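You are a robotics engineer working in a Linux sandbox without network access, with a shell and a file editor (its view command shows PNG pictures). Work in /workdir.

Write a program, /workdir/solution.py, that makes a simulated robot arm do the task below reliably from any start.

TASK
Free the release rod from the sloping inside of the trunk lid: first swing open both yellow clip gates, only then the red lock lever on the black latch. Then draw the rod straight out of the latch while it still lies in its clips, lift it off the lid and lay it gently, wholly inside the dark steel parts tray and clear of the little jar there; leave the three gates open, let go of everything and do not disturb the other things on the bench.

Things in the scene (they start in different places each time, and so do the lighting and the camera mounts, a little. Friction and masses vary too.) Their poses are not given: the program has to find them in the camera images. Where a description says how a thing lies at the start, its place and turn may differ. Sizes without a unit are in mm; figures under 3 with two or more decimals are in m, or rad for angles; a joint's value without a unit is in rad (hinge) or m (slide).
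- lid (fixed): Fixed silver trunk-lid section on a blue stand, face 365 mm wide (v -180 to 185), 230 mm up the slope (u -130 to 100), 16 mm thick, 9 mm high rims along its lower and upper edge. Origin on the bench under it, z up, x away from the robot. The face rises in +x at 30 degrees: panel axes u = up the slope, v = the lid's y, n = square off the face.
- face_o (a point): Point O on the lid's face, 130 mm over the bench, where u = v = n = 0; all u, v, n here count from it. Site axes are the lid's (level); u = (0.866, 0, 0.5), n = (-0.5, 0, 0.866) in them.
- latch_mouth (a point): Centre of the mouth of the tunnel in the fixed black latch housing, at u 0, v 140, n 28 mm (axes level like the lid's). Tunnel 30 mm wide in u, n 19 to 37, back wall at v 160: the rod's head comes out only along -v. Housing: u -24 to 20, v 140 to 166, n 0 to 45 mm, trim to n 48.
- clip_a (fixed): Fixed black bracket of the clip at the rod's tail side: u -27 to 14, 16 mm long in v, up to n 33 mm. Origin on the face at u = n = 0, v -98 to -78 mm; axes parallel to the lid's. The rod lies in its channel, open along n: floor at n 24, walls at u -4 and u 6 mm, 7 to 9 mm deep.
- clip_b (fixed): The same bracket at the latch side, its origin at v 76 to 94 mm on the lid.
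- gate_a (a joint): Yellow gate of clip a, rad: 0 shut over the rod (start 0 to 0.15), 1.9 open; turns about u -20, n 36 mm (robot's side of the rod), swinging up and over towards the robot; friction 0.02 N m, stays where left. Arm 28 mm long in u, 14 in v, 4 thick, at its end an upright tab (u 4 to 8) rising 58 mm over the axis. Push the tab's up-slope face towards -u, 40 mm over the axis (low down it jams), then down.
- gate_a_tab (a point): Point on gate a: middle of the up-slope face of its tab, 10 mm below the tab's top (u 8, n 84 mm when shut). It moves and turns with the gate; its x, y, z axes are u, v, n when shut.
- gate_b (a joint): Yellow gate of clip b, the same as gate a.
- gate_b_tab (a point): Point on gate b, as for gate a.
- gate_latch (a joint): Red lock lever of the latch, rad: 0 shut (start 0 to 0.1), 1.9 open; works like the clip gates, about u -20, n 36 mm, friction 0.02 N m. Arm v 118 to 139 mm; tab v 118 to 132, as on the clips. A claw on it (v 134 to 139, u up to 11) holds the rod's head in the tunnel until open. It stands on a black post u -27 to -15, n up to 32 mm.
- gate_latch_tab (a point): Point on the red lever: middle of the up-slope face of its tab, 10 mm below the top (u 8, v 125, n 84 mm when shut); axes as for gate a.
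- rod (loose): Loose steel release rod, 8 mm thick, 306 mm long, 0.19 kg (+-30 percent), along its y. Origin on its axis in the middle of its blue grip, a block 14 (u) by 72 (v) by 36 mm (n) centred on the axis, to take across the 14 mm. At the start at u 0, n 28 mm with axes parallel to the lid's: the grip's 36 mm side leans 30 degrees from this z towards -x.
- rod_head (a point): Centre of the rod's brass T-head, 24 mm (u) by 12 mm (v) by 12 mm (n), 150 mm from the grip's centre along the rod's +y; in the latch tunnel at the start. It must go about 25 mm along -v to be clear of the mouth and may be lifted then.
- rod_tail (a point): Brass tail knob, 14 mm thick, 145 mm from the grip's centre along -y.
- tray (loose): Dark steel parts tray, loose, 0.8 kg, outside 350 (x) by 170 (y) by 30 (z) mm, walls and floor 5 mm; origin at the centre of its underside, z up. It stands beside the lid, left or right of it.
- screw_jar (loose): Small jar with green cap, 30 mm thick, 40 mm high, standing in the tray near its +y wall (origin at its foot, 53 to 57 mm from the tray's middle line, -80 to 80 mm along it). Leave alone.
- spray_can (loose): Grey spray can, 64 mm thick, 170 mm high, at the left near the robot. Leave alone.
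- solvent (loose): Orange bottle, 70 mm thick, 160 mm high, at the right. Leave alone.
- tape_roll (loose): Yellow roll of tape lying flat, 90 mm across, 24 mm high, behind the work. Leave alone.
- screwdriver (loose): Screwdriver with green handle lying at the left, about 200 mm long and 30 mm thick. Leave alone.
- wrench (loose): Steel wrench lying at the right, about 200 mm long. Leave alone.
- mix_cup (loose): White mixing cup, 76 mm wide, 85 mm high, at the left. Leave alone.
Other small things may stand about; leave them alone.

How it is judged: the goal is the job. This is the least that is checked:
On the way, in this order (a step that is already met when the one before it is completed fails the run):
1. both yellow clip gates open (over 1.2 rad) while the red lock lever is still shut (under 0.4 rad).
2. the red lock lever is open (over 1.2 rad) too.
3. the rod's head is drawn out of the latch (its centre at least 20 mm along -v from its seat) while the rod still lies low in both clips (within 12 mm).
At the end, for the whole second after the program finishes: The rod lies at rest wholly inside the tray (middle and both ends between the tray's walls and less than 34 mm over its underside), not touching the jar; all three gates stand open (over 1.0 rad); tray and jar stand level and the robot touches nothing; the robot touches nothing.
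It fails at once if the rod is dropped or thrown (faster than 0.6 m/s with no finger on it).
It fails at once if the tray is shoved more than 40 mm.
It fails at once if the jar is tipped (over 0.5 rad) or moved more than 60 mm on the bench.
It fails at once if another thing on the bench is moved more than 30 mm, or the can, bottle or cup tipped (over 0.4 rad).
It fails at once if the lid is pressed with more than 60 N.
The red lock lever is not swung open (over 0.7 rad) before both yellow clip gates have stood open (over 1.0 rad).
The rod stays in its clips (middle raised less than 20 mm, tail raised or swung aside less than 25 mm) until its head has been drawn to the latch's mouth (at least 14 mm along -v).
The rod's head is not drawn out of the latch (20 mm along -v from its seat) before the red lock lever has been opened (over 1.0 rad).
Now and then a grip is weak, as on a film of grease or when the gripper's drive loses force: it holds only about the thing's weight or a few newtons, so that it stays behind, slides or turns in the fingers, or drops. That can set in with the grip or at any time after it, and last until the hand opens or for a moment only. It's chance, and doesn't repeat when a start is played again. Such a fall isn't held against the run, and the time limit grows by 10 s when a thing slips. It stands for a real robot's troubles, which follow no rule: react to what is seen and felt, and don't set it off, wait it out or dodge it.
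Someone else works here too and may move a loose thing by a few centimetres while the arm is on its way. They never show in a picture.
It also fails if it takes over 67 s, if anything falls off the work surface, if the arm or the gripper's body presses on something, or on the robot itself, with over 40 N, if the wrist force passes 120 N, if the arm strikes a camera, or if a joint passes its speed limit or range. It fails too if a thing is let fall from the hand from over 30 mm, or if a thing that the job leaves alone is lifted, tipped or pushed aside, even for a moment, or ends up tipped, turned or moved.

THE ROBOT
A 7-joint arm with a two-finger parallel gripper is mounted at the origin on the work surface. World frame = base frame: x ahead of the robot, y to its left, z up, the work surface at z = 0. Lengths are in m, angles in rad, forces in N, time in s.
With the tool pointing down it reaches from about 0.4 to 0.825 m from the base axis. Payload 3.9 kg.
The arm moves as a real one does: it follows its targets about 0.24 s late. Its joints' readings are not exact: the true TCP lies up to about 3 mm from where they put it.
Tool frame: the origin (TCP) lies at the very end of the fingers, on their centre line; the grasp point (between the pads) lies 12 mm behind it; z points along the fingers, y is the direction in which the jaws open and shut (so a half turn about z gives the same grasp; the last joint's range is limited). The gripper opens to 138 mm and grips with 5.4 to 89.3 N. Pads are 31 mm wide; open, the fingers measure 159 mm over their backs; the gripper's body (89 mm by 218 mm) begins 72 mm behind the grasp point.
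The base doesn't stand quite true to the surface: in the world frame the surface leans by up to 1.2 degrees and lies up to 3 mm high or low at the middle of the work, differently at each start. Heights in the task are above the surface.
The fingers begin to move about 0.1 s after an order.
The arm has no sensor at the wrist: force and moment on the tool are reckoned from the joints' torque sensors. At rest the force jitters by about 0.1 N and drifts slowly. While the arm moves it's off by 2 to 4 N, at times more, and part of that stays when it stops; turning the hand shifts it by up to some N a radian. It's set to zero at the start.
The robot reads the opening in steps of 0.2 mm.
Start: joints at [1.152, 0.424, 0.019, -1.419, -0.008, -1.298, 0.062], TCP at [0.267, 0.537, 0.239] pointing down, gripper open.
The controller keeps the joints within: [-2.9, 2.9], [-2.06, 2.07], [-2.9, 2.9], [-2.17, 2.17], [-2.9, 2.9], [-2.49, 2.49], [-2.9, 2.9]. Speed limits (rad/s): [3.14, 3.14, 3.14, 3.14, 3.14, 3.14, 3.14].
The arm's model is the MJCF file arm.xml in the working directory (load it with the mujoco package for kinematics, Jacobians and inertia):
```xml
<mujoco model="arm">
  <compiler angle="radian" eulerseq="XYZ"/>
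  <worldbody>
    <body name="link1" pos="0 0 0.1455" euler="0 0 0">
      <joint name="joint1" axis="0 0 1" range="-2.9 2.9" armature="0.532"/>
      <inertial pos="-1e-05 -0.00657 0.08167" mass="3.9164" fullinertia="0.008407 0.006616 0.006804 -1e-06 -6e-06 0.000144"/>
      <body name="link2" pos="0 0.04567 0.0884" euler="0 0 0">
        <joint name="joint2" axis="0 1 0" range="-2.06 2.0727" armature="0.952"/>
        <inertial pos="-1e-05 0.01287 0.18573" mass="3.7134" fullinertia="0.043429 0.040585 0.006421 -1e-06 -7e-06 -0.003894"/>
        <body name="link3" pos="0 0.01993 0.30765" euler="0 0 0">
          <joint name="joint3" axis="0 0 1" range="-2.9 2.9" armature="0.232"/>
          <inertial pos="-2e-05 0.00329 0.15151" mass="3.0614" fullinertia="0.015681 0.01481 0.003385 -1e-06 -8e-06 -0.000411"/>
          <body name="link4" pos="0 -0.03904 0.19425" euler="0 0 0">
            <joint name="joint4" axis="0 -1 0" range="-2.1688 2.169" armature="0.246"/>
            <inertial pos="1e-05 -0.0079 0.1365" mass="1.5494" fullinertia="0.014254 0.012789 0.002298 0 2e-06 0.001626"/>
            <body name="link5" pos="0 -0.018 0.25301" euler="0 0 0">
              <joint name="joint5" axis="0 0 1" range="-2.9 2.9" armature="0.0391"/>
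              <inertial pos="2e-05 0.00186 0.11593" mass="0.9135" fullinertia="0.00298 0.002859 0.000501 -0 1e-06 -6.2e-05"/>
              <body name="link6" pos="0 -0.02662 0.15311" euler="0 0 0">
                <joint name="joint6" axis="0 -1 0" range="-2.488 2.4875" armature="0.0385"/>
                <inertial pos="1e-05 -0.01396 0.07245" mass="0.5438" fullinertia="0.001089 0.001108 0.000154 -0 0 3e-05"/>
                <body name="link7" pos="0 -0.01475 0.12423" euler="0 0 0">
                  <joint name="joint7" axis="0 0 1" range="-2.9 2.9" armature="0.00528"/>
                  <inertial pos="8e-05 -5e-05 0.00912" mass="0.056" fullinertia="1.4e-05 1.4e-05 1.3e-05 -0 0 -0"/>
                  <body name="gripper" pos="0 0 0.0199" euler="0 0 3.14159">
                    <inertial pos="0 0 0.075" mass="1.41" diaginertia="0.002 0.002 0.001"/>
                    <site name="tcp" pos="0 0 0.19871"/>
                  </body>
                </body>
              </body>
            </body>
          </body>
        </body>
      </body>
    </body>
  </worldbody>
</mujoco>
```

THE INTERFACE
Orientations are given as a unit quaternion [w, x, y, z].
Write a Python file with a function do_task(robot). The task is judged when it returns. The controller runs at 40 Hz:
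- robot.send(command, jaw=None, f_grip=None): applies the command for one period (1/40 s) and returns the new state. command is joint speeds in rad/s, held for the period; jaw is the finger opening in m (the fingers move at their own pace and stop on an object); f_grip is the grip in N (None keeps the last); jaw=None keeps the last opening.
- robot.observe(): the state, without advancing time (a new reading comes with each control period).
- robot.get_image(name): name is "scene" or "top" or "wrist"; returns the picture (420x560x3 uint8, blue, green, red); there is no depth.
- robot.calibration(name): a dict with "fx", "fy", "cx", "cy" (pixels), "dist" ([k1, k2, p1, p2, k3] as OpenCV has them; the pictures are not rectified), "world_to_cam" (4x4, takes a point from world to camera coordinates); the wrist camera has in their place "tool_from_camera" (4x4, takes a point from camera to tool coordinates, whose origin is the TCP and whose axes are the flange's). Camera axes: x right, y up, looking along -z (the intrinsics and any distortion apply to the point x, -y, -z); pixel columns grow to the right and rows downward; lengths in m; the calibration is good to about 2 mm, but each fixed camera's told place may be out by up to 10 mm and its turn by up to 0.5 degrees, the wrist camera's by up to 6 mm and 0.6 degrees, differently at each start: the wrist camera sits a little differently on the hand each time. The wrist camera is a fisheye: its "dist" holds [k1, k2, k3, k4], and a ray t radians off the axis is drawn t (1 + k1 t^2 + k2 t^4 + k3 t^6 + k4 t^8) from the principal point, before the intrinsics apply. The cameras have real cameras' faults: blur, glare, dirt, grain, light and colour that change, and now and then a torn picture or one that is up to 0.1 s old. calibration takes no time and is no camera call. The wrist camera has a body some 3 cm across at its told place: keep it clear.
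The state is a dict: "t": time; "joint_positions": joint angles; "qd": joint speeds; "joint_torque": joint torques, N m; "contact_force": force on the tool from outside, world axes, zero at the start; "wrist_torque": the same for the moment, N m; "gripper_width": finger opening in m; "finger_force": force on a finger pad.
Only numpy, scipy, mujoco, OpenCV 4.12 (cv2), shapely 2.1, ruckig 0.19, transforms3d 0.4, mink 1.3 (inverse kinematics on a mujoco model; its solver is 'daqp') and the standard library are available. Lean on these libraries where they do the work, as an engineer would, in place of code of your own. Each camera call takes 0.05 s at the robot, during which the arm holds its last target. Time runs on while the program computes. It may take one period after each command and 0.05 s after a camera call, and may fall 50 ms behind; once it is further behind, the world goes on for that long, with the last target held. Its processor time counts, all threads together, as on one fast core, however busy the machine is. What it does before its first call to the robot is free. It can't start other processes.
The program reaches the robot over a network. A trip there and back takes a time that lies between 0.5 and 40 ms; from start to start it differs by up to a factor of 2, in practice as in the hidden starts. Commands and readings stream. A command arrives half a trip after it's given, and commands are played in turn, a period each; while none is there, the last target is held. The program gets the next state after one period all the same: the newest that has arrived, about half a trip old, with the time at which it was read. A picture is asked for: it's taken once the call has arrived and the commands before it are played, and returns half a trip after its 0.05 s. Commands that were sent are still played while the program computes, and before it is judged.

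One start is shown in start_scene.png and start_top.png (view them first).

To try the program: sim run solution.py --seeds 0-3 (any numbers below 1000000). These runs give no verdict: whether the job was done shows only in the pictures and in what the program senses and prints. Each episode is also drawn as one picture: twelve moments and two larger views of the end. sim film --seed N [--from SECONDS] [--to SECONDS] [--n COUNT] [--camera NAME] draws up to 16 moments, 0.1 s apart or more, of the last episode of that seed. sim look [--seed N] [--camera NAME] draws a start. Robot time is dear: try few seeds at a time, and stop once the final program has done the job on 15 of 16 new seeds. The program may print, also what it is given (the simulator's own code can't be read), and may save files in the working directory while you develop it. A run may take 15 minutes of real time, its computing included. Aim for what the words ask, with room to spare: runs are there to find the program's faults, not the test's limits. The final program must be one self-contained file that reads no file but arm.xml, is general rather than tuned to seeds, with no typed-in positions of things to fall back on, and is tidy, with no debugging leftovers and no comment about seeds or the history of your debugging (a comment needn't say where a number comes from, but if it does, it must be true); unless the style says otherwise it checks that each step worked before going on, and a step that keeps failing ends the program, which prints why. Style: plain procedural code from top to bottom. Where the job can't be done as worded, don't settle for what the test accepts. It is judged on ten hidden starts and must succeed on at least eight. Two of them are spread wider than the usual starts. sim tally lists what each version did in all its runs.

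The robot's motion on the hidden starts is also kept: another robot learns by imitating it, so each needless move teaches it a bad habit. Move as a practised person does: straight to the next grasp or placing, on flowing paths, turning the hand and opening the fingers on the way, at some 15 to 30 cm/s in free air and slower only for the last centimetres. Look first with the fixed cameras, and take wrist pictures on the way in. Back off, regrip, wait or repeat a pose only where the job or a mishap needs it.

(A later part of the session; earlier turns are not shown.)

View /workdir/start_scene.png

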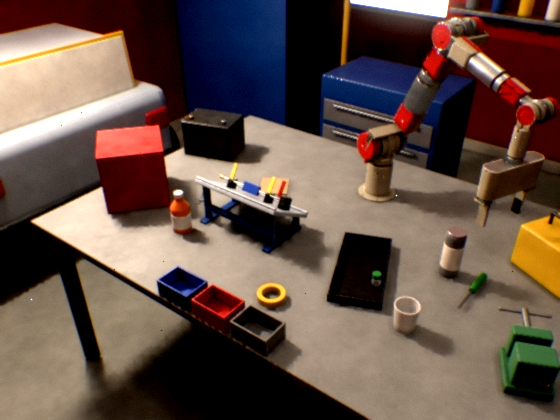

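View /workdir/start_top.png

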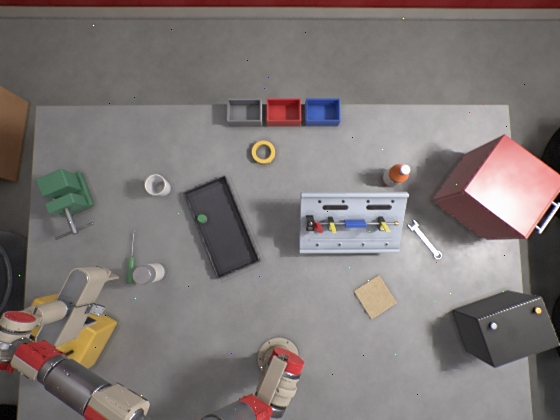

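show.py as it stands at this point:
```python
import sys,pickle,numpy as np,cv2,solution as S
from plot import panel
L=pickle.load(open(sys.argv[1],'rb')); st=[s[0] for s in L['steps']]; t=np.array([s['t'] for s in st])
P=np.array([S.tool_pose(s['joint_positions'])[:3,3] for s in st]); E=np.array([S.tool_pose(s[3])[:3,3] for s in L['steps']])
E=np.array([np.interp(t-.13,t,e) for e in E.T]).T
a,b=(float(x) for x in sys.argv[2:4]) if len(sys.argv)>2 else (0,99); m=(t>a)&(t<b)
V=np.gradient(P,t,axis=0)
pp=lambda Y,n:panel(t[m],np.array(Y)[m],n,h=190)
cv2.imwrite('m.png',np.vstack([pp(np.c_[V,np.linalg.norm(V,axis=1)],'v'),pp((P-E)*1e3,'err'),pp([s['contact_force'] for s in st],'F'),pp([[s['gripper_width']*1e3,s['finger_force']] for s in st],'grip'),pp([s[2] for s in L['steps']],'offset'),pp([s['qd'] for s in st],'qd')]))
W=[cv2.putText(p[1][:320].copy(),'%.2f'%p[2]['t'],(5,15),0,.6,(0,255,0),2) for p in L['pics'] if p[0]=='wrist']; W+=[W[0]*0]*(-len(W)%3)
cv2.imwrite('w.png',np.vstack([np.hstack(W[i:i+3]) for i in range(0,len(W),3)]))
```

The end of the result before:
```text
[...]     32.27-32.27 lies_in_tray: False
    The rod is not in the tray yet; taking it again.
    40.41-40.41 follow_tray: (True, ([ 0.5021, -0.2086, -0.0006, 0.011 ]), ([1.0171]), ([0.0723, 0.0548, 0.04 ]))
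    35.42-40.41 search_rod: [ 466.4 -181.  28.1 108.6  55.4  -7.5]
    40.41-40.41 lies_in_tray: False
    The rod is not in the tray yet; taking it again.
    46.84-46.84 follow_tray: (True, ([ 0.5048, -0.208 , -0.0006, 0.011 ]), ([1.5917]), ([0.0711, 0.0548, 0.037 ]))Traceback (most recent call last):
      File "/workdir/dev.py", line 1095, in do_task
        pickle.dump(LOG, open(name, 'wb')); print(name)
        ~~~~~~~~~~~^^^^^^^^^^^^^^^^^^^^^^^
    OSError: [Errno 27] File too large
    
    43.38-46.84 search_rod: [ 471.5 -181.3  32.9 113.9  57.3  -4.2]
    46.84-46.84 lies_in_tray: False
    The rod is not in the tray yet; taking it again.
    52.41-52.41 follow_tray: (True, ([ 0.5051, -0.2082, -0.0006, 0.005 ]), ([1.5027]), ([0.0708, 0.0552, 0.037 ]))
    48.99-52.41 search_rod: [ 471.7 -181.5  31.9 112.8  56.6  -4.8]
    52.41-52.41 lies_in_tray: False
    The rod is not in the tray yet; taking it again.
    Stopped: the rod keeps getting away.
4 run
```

```bash
cd /workdir; python show.py data/r_62130m.pkl; cp w.png w0.png; ls -la data | tail -20; sim film --seed 101 --from 17 --to 21.8 --n 8 --camera wrist;  sim film --seed 103 --from 19 --to 33 --n 8 --camera wrist
```

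View /workdir/w0.png

```text
-rw-r--r-- 1 agent agent  8744678 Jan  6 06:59 p_18752499.pkl
-rw-r--r-- 1 agent agent  8744678 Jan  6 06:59 p_18752862.pkl
-rw-r--r-- 1 agent agent  8744678 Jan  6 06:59 p_18752891.pkl
-rw-r--r-- 1 agent agent  8744678 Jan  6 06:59 p_18753164.pkl
-rw-r--r-- 1 agent agent 23165050 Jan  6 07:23 r_17413.pkl
-rw-r--r-- 1 agent agent 37695956 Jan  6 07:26 r_17413m.pkl
-rw-r--r-- 1 agent agent  6384171 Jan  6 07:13 r_29835.pkl
-rw-r--r-- 1 agent agent 23886487 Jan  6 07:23 r_30677.pkl
-rw-r--r-- 1 agent agent 28487952 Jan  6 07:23 r_42481.pkl
-rw-r--r-- 1 agent agent 28439251 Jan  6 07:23 r_56724.pkl
-rw-r--r-- 1 agent agent 67108864 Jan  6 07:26 r_56724m.pkl
-rw-r--r-- 1 agent agent 28508310 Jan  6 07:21 r_57111.pkl
-rw-r--r-- 1 agent agent 28502445 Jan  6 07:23 r_60469.pkl
-rw-r--r-- 1 agent agent 23154091 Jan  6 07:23 r_62130.pkl
-rw-r--r-- 1 agent agent 49148779 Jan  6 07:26 r_62130m.pkl
-rw-r--r-- 1 agent agent 28449340 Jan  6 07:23 r_67693.pkl
-rw-r--r-- 1 agent agent 17827567 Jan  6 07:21 r_73965.pkl
-rw-r--r-- 1 agent agent 28446838 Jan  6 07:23 r_91061.pkl
-rw-r--r-- 1 agent agent 23107766 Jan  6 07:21 r_92477.pkl
-rw-r--r-- 1 agent agent 17828450 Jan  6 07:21 r_98797.pkl
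picture: /workdir/pics/part_0_101.png
picture: /workdir/pics/part_1_103.png
```

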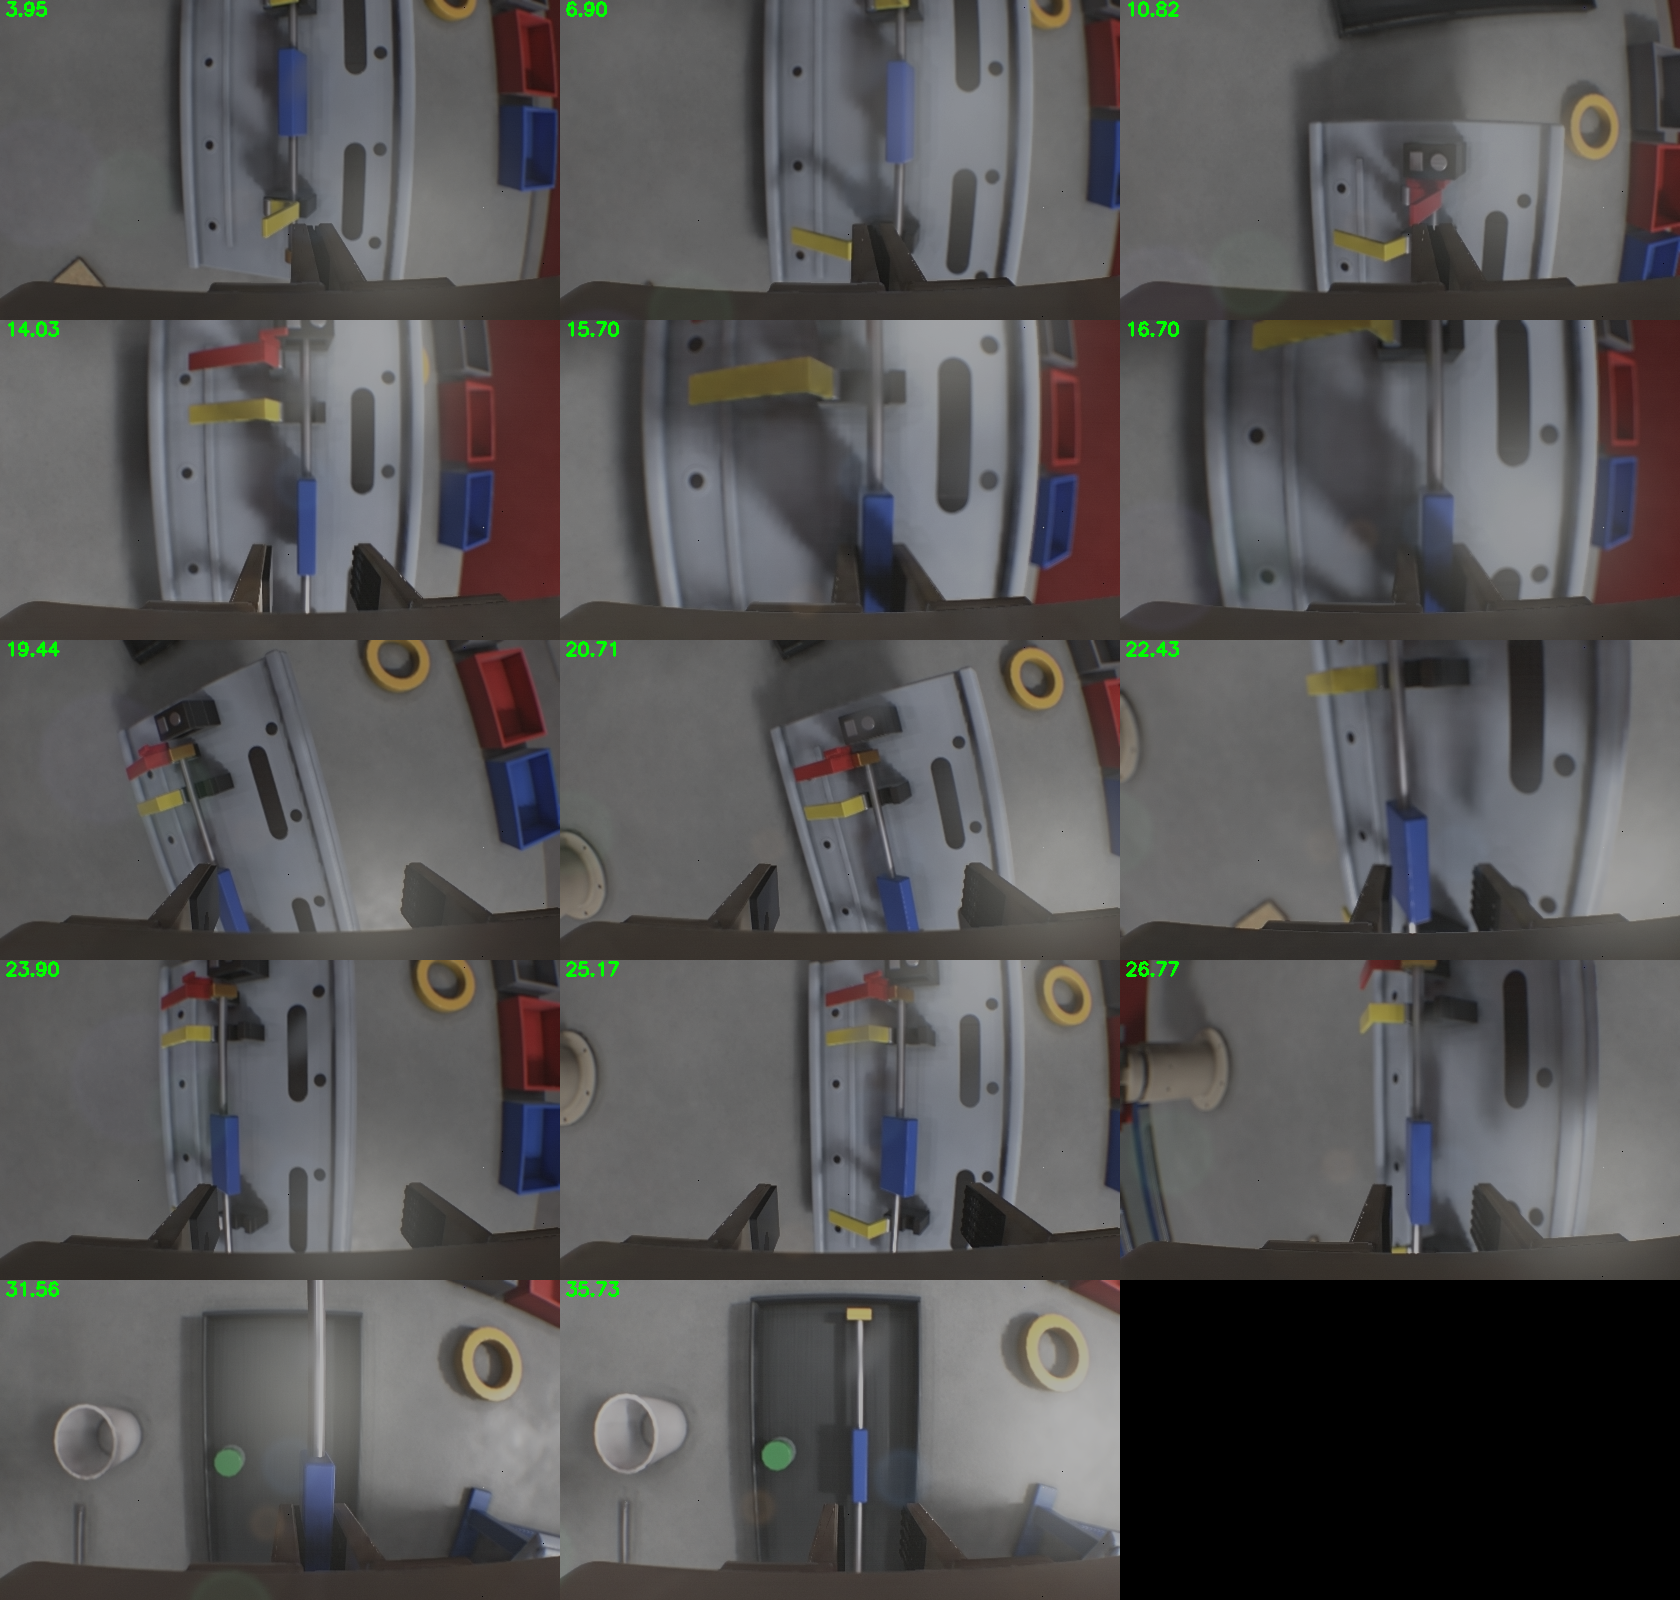

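View /workdir/pics/part_0_101.png

View /workdir/pics/part_1_103.png

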